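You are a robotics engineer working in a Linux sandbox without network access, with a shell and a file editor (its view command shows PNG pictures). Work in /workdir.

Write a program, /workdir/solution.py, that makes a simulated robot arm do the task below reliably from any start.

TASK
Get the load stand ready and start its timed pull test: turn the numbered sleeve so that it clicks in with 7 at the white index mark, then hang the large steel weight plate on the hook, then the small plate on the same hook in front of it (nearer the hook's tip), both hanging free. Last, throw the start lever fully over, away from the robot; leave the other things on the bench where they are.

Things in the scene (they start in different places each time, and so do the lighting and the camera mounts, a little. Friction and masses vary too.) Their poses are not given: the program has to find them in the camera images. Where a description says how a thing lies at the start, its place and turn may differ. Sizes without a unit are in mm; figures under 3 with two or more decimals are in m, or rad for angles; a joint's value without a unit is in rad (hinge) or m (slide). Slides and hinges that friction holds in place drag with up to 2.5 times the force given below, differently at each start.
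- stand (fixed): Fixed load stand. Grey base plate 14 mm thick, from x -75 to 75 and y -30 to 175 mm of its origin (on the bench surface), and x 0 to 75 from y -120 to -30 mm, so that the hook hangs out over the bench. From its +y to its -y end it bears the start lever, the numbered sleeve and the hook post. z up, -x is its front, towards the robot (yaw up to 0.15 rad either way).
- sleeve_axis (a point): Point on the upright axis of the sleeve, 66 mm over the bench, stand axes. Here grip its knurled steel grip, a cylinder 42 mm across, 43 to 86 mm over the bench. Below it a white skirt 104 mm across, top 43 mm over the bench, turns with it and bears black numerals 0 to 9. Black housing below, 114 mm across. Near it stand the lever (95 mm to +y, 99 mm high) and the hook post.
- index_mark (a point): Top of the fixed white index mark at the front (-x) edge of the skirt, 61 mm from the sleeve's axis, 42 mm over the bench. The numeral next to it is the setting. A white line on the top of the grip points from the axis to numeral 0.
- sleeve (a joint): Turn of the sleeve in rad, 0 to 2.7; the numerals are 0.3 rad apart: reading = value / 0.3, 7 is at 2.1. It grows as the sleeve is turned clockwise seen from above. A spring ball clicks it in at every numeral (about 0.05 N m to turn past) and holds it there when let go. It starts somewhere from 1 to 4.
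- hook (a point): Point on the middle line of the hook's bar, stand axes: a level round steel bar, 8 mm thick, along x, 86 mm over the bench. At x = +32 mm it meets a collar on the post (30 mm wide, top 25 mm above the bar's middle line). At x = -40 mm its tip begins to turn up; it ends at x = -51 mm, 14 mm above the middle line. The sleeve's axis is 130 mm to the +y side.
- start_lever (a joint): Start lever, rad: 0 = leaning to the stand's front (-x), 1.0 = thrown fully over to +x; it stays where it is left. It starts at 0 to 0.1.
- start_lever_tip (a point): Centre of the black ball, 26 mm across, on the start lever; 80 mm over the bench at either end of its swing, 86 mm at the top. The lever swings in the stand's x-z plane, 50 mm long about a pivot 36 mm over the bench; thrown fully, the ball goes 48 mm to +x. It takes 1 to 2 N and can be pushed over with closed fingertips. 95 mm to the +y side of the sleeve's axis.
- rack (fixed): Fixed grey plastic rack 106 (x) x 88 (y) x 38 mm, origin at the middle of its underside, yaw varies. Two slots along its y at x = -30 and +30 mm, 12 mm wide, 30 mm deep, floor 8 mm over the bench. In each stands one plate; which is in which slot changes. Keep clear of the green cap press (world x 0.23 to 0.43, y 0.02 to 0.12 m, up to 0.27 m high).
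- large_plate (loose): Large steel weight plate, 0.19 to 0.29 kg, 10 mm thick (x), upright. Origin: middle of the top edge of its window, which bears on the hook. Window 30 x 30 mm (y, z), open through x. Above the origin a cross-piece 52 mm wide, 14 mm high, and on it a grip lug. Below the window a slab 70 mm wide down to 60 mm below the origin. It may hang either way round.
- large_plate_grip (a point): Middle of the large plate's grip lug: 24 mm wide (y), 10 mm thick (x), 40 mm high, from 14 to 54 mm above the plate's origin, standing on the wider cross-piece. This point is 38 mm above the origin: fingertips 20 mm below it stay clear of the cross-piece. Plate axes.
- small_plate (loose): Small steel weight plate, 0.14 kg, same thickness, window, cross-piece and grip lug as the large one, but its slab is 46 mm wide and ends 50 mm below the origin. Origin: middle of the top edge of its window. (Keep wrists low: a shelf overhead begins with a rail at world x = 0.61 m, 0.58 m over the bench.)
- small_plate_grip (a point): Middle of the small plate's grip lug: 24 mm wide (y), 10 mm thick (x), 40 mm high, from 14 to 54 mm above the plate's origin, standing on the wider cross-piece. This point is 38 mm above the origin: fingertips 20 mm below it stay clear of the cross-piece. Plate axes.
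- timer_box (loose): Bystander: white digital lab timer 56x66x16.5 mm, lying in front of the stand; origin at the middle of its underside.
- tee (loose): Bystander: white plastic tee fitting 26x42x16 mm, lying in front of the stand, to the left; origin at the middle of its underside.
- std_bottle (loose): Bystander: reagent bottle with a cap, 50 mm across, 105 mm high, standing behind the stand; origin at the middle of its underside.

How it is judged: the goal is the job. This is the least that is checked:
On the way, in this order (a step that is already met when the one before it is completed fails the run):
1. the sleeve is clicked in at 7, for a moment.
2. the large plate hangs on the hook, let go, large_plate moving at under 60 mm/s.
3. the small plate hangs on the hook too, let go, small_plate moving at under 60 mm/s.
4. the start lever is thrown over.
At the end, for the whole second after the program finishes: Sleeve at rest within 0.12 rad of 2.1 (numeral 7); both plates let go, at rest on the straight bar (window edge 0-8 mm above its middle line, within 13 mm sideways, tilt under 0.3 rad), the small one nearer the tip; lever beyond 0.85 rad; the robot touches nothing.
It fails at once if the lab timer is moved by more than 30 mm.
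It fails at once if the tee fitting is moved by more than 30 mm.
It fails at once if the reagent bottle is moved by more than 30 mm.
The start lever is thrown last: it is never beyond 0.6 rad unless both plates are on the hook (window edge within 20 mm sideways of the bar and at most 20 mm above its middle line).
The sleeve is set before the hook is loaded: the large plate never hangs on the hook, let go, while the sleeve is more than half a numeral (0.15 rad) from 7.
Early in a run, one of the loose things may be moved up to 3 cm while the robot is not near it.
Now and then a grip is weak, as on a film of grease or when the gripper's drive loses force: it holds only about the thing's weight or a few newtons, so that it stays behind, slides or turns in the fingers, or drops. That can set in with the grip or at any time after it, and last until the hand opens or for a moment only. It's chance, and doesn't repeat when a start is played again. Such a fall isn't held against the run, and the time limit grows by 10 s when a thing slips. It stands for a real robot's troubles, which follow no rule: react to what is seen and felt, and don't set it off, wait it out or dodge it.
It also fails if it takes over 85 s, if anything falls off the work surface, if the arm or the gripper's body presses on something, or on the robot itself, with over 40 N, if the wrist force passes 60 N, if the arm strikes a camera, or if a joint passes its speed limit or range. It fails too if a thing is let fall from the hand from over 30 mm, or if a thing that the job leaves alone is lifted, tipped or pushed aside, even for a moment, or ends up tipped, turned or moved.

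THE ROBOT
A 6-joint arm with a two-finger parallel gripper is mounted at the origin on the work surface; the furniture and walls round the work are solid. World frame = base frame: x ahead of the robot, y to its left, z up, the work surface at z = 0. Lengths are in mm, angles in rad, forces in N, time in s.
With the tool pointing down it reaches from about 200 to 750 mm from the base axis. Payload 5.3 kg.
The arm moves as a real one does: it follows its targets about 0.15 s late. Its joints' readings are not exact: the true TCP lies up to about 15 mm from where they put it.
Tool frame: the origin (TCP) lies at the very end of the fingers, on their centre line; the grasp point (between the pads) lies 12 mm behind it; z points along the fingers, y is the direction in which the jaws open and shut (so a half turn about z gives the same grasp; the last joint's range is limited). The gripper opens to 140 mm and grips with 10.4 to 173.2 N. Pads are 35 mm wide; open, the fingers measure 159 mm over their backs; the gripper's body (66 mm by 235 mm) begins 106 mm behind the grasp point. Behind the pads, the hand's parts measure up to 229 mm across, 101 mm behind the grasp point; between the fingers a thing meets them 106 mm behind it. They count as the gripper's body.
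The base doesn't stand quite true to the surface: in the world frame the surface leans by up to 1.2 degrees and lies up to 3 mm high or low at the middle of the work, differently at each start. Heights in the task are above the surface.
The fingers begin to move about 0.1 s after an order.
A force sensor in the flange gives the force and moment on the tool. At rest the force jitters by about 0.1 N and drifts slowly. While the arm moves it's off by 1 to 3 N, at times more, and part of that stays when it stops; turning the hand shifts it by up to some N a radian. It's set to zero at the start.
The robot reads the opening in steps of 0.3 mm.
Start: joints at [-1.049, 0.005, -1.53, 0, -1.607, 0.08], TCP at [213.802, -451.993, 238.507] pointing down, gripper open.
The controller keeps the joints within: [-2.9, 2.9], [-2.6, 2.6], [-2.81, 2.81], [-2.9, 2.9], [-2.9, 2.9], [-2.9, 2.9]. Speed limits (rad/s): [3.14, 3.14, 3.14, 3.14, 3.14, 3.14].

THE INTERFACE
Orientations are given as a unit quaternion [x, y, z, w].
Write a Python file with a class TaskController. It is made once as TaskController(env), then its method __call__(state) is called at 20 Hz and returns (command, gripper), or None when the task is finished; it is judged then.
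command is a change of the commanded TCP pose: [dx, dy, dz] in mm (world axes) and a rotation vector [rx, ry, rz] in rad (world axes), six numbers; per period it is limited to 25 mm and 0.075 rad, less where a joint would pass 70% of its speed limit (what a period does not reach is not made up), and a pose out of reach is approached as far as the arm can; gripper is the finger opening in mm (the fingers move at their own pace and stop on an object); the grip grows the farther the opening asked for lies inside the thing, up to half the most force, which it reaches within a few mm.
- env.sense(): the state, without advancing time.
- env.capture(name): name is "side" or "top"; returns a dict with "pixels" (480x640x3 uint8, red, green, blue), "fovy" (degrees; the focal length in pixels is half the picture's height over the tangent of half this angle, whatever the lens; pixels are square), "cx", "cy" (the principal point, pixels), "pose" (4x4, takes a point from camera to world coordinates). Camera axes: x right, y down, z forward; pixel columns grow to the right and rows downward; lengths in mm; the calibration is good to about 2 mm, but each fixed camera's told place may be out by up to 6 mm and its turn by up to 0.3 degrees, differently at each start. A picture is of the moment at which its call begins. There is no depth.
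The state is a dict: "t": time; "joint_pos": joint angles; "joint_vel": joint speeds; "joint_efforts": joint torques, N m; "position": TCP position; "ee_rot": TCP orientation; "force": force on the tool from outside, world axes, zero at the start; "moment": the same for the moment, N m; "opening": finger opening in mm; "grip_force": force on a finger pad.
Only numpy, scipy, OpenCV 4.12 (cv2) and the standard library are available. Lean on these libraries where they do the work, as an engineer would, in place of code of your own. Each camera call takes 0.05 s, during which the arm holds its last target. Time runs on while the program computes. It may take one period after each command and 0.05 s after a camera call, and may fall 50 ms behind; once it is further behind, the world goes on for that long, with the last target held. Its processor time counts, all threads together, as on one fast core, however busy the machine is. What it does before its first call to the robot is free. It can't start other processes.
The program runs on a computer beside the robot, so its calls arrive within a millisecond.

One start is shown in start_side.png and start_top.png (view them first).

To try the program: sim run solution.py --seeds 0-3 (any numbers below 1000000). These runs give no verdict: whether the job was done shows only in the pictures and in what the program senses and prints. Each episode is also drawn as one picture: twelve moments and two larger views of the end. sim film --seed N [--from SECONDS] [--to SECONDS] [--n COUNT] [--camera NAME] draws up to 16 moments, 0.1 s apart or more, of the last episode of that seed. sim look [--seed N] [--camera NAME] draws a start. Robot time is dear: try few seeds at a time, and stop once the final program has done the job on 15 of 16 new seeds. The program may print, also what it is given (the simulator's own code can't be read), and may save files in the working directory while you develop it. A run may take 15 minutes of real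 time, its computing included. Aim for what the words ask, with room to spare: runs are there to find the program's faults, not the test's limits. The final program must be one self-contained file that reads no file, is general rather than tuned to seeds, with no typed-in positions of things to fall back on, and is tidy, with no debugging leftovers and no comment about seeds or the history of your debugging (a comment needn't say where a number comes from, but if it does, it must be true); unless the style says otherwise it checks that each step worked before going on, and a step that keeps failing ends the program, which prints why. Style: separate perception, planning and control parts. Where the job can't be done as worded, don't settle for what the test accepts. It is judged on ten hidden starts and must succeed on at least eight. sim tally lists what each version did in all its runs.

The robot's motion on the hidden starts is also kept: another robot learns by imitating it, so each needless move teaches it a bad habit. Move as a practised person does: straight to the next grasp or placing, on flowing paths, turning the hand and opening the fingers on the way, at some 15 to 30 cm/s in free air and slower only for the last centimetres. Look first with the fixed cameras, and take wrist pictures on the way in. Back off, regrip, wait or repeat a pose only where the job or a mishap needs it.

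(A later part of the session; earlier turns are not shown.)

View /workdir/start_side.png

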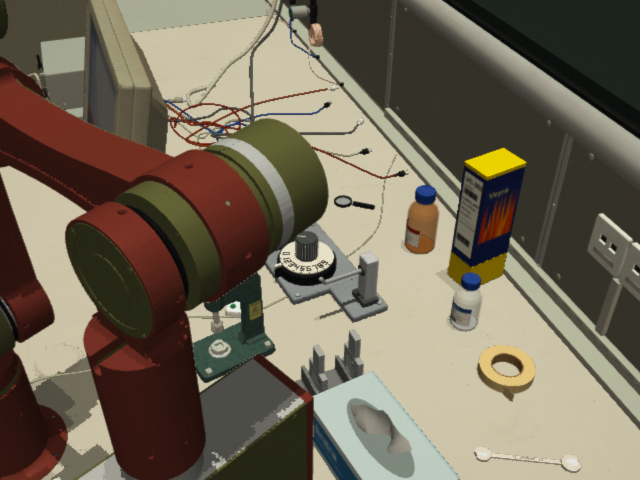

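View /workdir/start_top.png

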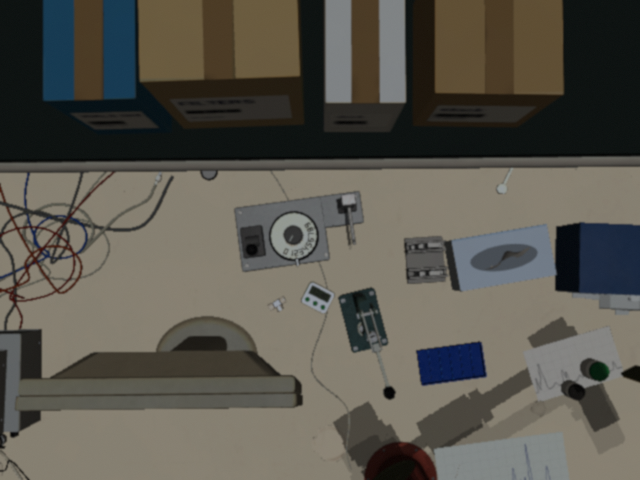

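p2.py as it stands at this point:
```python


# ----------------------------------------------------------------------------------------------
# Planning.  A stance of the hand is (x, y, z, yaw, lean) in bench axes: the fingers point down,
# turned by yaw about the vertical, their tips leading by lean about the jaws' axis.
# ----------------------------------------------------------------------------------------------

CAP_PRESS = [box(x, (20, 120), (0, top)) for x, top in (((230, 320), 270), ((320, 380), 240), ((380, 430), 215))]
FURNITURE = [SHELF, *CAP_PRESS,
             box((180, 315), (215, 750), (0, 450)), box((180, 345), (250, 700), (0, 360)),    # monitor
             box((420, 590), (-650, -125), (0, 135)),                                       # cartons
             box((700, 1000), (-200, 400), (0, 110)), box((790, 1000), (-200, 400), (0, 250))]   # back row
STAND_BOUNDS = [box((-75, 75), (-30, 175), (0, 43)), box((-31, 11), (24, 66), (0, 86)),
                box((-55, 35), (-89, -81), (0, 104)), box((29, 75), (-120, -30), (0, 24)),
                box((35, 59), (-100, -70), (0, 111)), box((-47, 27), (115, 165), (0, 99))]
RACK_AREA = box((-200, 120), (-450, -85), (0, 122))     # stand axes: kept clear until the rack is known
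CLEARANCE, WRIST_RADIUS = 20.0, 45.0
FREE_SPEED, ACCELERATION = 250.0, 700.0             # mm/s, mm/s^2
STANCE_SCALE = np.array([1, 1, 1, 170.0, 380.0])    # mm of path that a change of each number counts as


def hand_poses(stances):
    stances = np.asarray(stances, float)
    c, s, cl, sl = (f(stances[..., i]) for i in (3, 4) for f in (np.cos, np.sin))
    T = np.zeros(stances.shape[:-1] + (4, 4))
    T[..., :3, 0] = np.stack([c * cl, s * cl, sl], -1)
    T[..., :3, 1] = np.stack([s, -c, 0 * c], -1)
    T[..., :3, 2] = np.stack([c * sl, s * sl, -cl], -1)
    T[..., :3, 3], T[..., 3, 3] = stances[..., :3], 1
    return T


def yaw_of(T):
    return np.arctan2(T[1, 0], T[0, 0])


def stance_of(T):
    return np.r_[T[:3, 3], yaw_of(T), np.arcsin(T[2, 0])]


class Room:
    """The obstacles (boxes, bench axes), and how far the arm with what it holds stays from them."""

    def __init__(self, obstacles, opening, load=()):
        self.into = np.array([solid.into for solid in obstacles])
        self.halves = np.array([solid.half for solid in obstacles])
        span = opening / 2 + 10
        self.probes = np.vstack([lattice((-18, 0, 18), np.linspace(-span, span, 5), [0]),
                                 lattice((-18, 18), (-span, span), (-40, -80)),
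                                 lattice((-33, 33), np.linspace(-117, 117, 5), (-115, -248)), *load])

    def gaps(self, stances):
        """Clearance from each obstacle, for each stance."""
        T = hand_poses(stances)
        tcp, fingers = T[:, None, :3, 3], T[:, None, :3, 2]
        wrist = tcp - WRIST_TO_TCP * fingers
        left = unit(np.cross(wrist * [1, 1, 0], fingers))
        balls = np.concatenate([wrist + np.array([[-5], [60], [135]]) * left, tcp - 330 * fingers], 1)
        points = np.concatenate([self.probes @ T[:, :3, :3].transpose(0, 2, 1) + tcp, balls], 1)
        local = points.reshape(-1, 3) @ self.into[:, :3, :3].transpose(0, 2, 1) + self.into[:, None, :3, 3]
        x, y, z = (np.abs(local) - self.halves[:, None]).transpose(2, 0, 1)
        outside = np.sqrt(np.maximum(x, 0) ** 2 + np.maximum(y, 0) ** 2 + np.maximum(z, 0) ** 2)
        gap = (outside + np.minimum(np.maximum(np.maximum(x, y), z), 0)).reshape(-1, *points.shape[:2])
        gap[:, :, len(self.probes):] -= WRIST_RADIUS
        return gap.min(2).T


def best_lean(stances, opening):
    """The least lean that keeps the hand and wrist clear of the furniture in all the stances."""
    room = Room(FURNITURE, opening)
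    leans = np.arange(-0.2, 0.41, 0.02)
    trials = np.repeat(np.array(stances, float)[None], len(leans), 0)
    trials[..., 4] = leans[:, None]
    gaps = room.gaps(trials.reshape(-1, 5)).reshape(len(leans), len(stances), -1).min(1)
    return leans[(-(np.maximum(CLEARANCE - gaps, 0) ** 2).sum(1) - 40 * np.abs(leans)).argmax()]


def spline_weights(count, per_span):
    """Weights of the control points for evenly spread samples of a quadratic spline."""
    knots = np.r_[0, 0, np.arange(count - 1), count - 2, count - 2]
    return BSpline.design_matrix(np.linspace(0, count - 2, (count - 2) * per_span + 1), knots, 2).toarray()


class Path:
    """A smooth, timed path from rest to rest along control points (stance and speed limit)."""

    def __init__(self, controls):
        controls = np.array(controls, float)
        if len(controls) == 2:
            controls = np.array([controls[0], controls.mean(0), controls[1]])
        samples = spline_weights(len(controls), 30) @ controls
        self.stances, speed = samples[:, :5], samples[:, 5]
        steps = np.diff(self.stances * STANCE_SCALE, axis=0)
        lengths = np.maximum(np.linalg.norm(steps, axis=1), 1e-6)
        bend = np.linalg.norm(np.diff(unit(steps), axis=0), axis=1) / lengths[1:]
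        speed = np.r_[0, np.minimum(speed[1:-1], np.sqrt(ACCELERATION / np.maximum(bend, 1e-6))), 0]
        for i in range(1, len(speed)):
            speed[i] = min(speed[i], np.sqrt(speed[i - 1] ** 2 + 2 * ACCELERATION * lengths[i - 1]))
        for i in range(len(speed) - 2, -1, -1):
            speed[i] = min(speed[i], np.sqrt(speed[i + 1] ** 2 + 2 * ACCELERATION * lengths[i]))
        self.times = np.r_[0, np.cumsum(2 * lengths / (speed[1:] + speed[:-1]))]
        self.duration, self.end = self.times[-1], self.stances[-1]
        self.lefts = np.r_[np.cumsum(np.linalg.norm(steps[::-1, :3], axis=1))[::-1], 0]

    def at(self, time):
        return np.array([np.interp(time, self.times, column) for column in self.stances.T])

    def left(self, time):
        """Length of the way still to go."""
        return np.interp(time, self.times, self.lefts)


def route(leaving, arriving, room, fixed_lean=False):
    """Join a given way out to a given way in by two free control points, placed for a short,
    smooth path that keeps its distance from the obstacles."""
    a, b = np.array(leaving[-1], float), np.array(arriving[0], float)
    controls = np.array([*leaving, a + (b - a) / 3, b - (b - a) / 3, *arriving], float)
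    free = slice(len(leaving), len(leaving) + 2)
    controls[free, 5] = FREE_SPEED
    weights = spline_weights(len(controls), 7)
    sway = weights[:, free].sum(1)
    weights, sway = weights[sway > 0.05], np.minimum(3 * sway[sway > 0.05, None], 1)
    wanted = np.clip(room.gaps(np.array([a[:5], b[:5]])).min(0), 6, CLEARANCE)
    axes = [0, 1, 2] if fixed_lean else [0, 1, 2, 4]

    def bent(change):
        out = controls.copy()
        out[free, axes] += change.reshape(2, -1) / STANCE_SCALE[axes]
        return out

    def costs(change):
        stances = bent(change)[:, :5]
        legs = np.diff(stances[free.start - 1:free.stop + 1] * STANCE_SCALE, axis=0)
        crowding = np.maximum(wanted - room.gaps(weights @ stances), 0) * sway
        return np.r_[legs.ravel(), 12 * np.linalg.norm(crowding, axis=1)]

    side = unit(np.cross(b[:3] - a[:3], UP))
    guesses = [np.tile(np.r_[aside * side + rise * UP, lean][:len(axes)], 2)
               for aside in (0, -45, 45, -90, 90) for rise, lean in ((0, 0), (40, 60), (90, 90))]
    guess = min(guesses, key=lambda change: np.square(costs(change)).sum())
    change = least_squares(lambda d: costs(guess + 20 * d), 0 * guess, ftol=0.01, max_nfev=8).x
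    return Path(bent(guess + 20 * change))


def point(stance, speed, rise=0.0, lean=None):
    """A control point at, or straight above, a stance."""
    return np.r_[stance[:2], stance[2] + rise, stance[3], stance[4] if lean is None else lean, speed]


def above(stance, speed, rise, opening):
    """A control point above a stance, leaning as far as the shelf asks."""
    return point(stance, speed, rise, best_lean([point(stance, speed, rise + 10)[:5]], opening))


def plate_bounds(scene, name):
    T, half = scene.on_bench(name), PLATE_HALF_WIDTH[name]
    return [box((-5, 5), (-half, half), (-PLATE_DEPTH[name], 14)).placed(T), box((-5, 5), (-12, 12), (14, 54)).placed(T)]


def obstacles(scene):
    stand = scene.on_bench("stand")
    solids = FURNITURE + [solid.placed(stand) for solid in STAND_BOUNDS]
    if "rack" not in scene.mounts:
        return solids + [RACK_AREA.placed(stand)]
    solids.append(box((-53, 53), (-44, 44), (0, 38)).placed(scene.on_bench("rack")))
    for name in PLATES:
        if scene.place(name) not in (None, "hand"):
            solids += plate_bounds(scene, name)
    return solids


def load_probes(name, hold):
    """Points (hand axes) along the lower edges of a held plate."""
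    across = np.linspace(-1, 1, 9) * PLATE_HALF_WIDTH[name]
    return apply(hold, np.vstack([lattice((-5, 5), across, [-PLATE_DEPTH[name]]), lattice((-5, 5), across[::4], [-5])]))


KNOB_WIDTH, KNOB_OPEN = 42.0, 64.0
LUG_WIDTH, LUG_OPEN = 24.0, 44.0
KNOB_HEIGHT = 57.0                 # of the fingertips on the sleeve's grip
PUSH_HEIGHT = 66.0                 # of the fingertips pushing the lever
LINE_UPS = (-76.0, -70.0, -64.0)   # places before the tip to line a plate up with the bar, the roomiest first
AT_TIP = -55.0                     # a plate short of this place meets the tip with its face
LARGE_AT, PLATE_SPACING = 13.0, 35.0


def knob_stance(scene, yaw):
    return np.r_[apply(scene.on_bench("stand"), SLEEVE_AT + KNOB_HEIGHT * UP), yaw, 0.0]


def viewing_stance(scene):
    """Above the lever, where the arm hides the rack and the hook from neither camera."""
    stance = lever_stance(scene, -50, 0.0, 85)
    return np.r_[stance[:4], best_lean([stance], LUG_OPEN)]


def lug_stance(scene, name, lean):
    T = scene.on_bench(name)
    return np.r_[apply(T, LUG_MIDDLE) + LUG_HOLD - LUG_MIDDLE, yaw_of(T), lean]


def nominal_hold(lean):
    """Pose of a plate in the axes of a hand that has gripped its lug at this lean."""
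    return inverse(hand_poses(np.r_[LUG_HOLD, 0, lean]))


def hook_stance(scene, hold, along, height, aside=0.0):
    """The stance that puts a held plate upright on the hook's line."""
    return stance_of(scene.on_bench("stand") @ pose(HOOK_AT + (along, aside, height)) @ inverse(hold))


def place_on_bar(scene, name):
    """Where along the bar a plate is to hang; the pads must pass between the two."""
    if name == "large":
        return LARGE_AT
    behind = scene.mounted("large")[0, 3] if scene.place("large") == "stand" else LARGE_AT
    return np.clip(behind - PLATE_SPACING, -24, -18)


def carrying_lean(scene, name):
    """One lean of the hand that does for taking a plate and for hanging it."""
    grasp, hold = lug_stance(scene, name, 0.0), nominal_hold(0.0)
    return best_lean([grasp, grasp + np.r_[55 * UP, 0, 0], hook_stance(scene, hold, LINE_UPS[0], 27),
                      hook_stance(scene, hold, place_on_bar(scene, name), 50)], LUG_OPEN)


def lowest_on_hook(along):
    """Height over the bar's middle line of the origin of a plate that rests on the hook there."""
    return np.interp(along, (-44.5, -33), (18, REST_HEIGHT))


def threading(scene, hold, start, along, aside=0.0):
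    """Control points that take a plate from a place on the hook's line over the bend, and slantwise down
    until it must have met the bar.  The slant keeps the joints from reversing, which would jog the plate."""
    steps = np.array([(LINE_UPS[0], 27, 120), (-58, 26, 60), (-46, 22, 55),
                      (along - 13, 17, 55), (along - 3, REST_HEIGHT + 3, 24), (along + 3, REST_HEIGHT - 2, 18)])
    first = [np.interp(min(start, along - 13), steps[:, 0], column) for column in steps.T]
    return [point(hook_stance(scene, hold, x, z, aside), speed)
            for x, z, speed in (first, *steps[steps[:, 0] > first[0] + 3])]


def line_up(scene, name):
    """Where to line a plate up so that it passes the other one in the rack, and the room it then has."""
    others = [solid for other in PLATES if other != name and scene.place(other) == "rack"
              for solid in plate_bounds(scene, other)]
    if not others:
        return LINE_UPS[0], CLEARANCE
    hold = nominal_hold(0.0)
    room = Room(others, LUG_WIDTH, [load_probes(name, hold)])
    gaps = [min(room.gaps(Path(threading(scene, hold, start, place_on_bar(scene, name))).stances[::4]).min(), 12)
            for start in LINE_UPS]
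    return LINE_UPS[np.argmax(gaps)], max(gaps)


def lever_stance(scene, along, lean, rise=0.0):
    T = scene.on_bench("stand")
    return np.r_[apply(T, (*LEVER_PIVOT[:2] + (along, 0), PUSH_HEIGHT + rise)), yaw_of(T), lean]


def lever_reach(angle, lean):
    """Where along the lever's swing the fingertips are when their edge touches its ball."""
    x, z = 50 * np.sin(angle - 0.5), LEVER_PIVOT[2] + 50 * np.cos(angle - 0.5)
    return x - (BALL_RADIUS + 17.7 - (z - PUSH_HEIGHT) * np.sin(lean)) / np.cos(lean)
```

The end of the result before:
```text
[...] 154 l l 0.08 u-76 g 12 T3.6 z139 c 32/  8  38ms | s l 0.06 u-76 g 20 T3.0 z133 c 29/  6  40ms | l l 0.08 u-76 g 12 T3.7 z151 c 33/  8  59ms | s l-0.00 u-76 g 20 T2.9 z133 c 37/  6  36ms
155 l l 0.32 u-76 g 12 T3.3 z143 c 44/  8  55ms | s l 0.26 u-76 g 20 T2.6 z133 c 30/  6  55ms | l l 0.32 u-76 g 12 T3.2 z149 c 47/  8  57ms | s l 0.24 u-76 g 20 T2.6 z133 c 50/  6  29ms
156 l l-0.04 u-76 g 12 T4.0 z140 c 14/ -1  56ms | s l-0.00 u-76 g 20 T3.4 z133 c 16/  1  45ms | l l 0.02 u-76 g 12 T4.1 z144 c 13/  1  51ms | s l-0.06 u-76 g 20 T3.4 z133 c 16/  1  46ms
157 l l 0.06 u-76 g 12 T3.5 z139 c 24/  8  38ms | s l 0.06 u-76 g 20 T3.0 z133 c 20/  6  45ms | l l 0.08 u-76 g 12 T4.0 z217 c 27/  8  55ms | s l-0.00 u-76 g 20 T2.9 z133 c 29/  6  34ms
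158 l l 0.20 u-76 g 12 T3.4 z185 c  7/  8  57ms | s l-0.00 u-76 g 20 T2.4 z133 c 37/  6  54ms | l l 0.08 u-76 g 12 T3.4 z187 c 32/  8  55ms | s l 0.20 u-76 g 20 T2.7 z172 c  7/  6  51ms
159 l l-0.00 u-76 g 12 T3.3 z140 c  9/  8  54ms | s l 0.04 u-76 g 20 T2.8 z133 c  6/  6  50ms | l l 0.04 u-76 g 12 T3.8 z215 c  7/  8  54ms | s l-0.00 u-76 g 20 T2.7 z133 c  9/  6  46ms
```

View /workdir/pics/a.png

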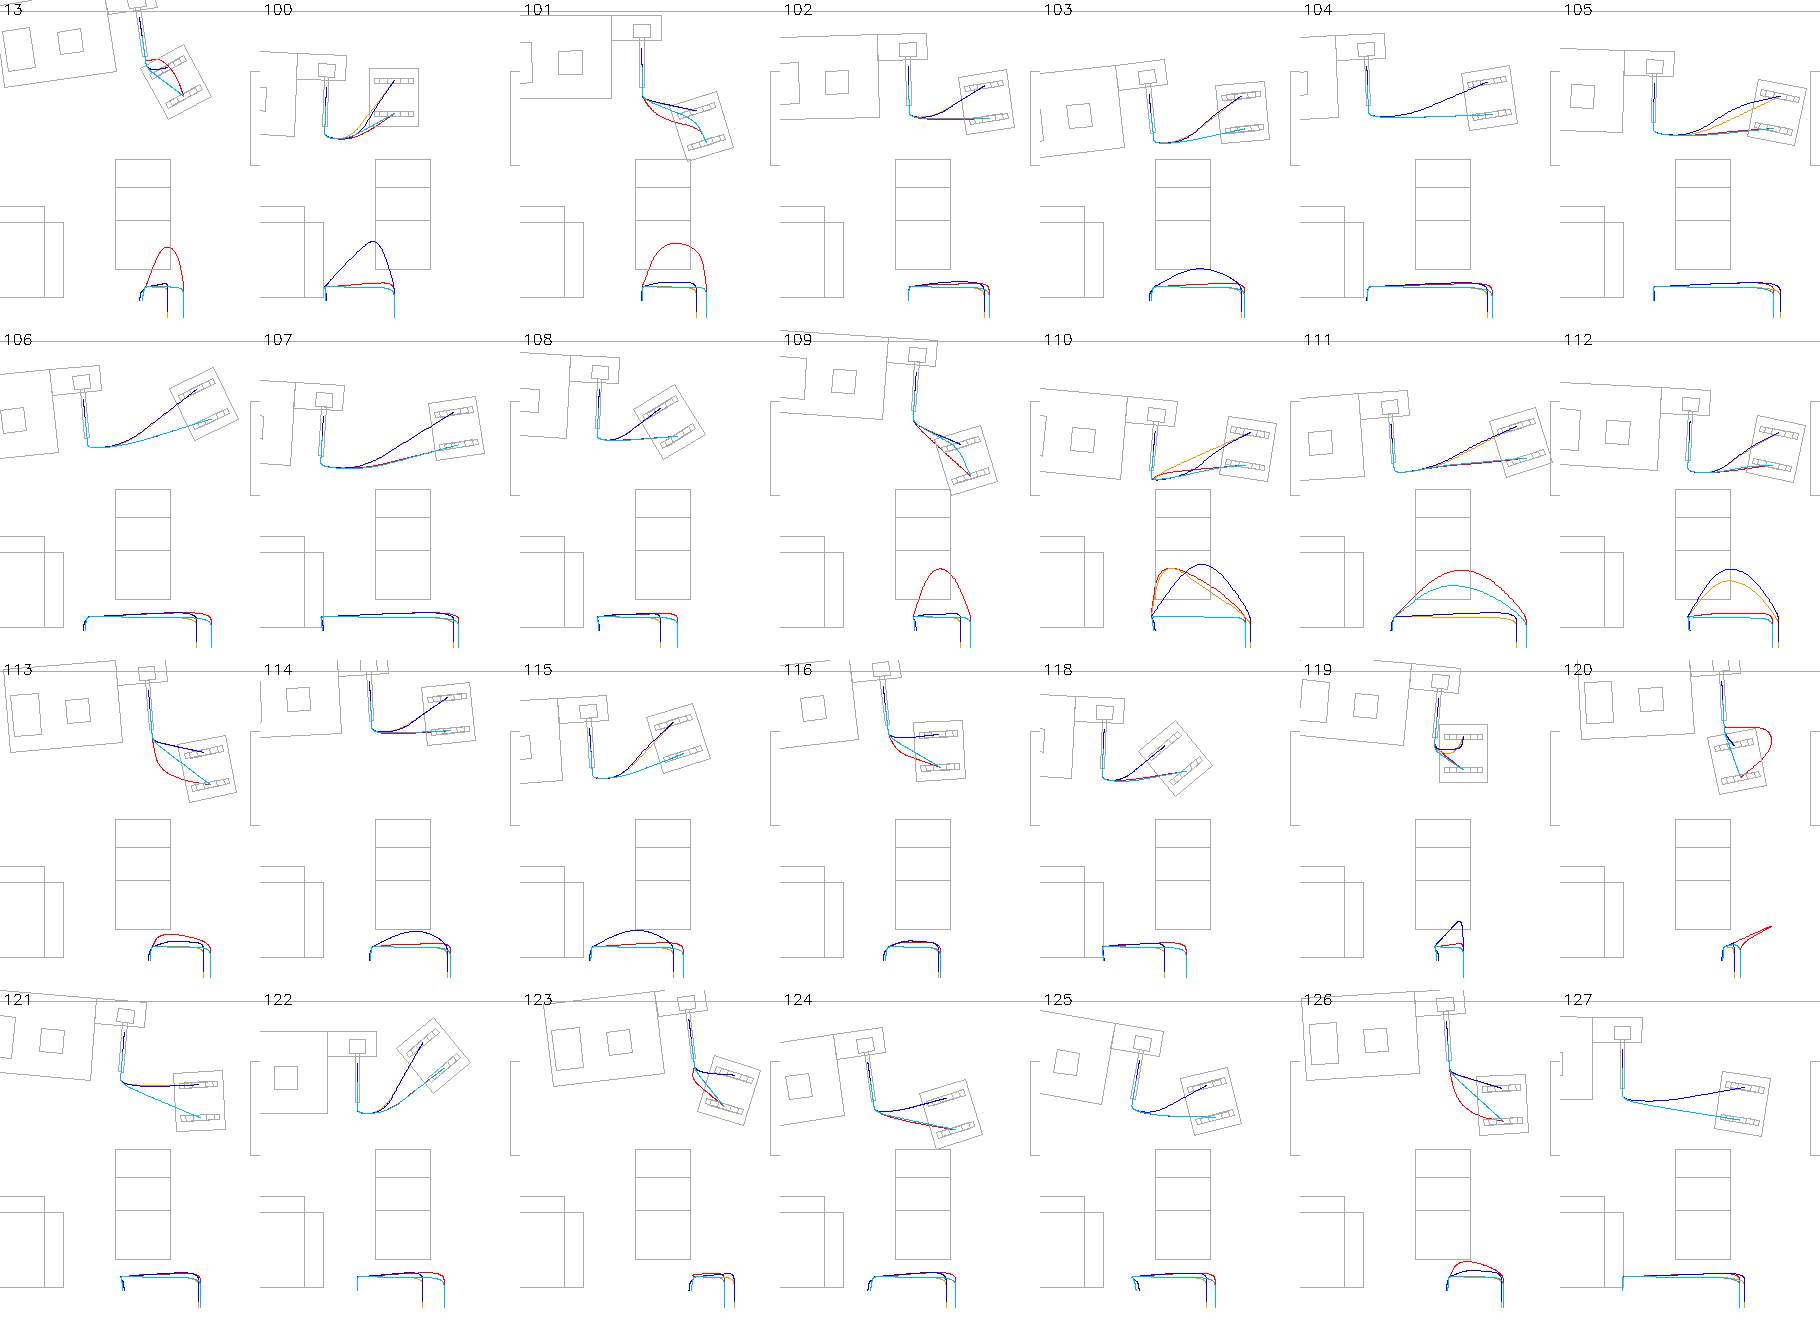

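```bash
cd /workdir && python3 - <<'E'
s=open('p2.py').read()
def rep(a,b):
    global s
    assert s.count(a)==1,a
    s=s.replace(a,b)
rep('''CAP_PRESS = [box(x, (20, 120), (0, top)) for x, top in (((230, 320), 270), ((320, 380), 240), ((380, 430), 215))]
''','''CAP_PRESS = [box((230, 320), (20, 120), (0, 270)), box((320, 380), (35, 120), (0, 240)),
             box((380, 410), (50, 120), (0, 215)), box((410, 425), (55, 120), (0, 165))]
''')
rep('''    wanted = np.clip(room.gaps(np.array([a[:5], b[:5]])).min(0), 6, CLEARANCE)
''','''    wanted = np.clip(room.gaps(np.array([a[:5], b[:5]])).min(0), 8, clearance)
''')
rep('''def route(leaving, arriving, room, fixed_lean=False):''','''def route(leaving, arriving, room, clearance=CLEARANCE, fixed_lean=False):''')
rep("    sway = weights[:, free].sum(1)\n    weights, sway = weights[sway > 0.05], np.minimum(3 * sway[sway > 0.05, None], 1)","    sway = weights[:, free].sum(1)\n    weights, sway = weights[sway > 0.03], np.minimum(6 * sway[sway > 0.03, None], 1)")
open('p2.py','w').write(s)
E
sed -i 's/room,True)/room,14,True)/' t14.py; cat p1.py p2.py > pp.py; python3 t14.py | awk '{print}' | cut -c1-200 | python3 -c "
import sys,re
for l in sys.stdin:
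    z=[int(x) for x in re.findall(r' z *(\d+)',l)];c=[int(x) for x in re.findall(r' c *(-?\d+)/',l)];o=[int(x) for x in re.findall(r'/ *(-?\d+)',l)];le=[float(x) for x in re.findall(r' l( ?-?0\.\d+)',l)]
    if max(z)>180 or min(c)<12 or min(o)<5 or min(le)<-.03 or max(le)>.35: print(l,end='')
"
```

```text
13 l l 0.34 u-64 g  8 T3.8 z217 c 24/  3 100ms | s l 0.26 u-76 g 20 T2.4 z133 c 60/  6  31ms | l l 0.34 u-76 g 12 T3.0 z139 c 72/  8  35ms | s l 0.26 u-76 g 20 T2.5 z133 c 28/  6  31ms
100 l l 0.04 u-76 g 12 T3.2 z139 c 34/  8  54ms | s l 0.06 u-76 g 20 T2.8 z133 c 25/  6  43ms | l l 0.08 u-76 g 12 T3.8 z207 c 29/  8  66ms | s l-0.00 u-76 g 20 T2.6 z133 c 37/  6  62ms
101 l l 0.20 u-76 g 12 T3.7 z205 c -1/  8  62ms | s l 0.12 u-76 g 20 T2.5 z133 c 35/  6  32ms | l l 0.20 u-76 g 12 T3.1 z139 c 32/  8  36ms | s l 0.14 u-76 g 20 T2.7 z133 c  2/  6  38ms
109 l l 0.22 u-76 g 12 T3.5 z168 c -2/  8  62ms | s l 0.14 u-76 g 20 T2.5 z133 c 28/  6  33ms | l l 0.22 u-76 g 12 T3.1 z139 c 26/  8  37ms | s l 0.14 u-76 g 20 T2.8 z133 c -4/  6  46ms
110 l l-0.00 u-76 g 12 T3.9 z218 c  1/  8  52ms | s l-0.00 u-76 g 20 T3.4 z218 c  2/  6  56ms | l l-0.00 u-76 g 12 T4.0 z226 c  0/  8  60ms | s l-0.10 u-76 g 20 T2.8 z133 c  3/  6  48ms
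112 l l 0.02 u-76 g 12 T3.3 z139 c 16/  8  51ms | s l 0.02 u-76 g 20 T2.8 z133 c 17/  6  68ms | l l 0.02 u-76 g 12 T3.8 z210 c 16/  8  61ms | s l-0.00 u-76 g 20 T2.7 z133 c 17/  6  40ms
113 l l 0.40 u-76 g 12 T3.3 z140 c 11/  8  72ms | s l 0.20 u-76 g 20 T2.5 z133 c 59/  6  33ms | l l 0.28 u-76 g 12 T3.1 z139 c 50/  8  37ms | s l 0.18 u-76 g 20 T2.6 z133 c 18/  6  33ms
124 l l 0.18 u-76 g 12 T3.3 z148 c  1/  8  56ms | s l 0.02 u-76 g 20 T2.6 z133 c 51/  6  32ms | l l 0.10 u-76 g 12 T3.2 z139 c 47/  8  36ms | s l 0.02 u-76 g 20 T2.7 z133 c 18/  6  32ms
128 l l 0.22 u-76 g 12 T3.5 z162 c  0/  8  43ms | s l 0.02 u-76 g 20 T2.8 z133 c 35/  6  51ms | l l 0.10 u-76 g 12 T3.4 z139 c 42/  8  56ms | s l 0.22 u-76 g 20 T2.9 z133 c  1/  6  55ms
129 l l 0.14 u-76 g 12 T3.1 z139 c 64/  8  53ms | s l 0.12 u-76 g 20 T2.7 z133 c 32/  6  45ms | l l 0.14 u-76 g 12 T3.7 z208 c 36/  8  68ms | s l 0.06 u-76 g 20 T2.5 z133 c 62/  6  45ms
131 l l 0.28 u-76 g 12 T3.3 z139 c 61/  8  44ms | s l 0.22 u-76 g 20 T2.7 z133 c 26/  6  54ms | l l 0.28 u-76 g 12 T3.7 z202 c 45/  8  66ms | s l 0.20 u-76 g 20 T2.7 z133 c 70/  6  39ms
139 l l 0.08 u-76 g 12 T3.3 z139 c 36/  8  53ms | s l 0.12 u-76 g 20 T2.9 z133 c 27/  6  46ms | l l 0.14 u-76 g 12 T3.8 z212 c 30/  8  61ms | s l-0.00 u-76 g 20 T2.6 z133 c 32/  6  61ms
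140 l l 0.06 u-76 g 12 T3.6 z149 c  6/  8  51ms | s l-0.00 u-76 g 20 T2.9 z133 c 32/  6  67ms | l l 0.06 u-76 g 12 T3.5 z141 c 32/  8  66ms | s l 0.04 u-76 g 20 T3.0 z133 c  2/  6  46ms
142 l l 0.10 u-76 g 12 T3.6 z139 c 24/  8  59ms | s l 0.22 u-76 g 20 T3.2 z133 c 21/  6  53ms | l l 0.24 u-76 g 12 T4.1 z216 c 23/  8  65ms | s l 0.10 u-76 g 20 T2.9 z133 c 25/  6  62ms
143 l l 0.30 u-76 g 12 T3.6 z165 c  4/  8  50ms | s l 0.12 u-76 g 20 T2.8 z133 c 53/  6  33ms | l l 0.22 u-76 g 12 T3.4 z139 c 45/  8  37ms | s l 0.12 u-76 g 20 T2.9 z133 c 18/  6  33ms
145 l l 0.08 u-76 g 12 T3.3 z139 c 36/  8  65ms | s l 0.08 u-76 g 20 T2.8 z133 c 31/  6  46ms | l l 0.08 u-76 g 12 T3.8 z208 c 27/  8  70ms | s l-0.00 u-76 g 20 T2.6 z133 c 39/  6  37ms
146 l l 0.02 u-76 g 12 T3.4 z139 c 19/  8  34ms | s l-0.00 u-76 g 20 T2.8 z133 c 21/  6  65ms | l l 0.02 u-76 g 12 T3.6 z183 c 19/  8  67ms | s l-0.00 u-76 g 20 T2.7 z133 c 19/  6  34ms
147 l l 0.22 u-76 g 12 T3.2 z139 c 80/  8  38ms | s l 0.14 u-76 g 20 T2.7 z133 c 26/  6  57ms | l l 0.22 u-76 g 12 T3.7 z210 c 55/  8  61ms | s l 0.14 u-76 g 20 T2.6 z133 c 70/  6  33ms
148 l l 0.20 u-76 g 12 T3.2 z139 c 73/  8  38ms | s l 0.12 u-76 g 20 T2.8 z133 c 25/  6  57ms | l l 0.20 u-76 g 12 T3.7 z206 c 54/  8  66ms | s l 0.12 u-76 g 20 T2.6 z133 c 66/  6  34ms
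150 l l 0.14 u-76 g 12 T3.4 z139 c 31/  8  64ms | s l 0.26 u-76 g 20 T3.0 z133 c 30/  6  62ms | l l 0.26 u-76 g 12 T3.9 z209 c 23/  8  66ms | s l 0.12 u-76 g 20 T2.7 z133 c 26/  6  51ms
152 l l 0.10 u-76 g 12 T3.3 z139 c 44/  8  58ms | s l 0.14 u-76 g 20 T2.8 z133 c 28/  6  54ms | l l 0.14 u-76 g 12 T3.8 z208 c 23/  8  67ms | s l 0.02 u-76 g 20 T2.7 z133 c 33/  6  58ms
156 l l-0.04 u-76 g 12 T4.0 z181 c 10/  8  60ms | s l-0.00 u-76 g 20 T3.4 z133 c  9/  6  43ms | l l 0.02 u-76 g 12 T4.0 z139 c  7/  8  53ms | s l-0.06 u-76 g 20 T3.5 z194 c 11/  6  52ms
158 l l 0.26 u-76 g 12 T3.2 z141 c  2/  8  64ms | s l-0.00 u-76 g 20 T2.4 z133 c 43/  6  50ms | l l 0.08 u-76 g 12 T3.5 z201 c 44/  8  56ms | s l-0.02 u-76 g 20 T2.4 z133 c 24/  6  30ms
159 l l 0.02 u-76 g 12 T3.3 z139 c 15/  8  53ms | s l 0.04 u-76 g 20 T2.8 z133 c 16/  6  43ms | l l 0.04 u-76 g 12 T3.8 z214 c 16/  8  56ms | s l-0.00 u-76 g 20 T2.7 z133 c 16/  6  49ms
```

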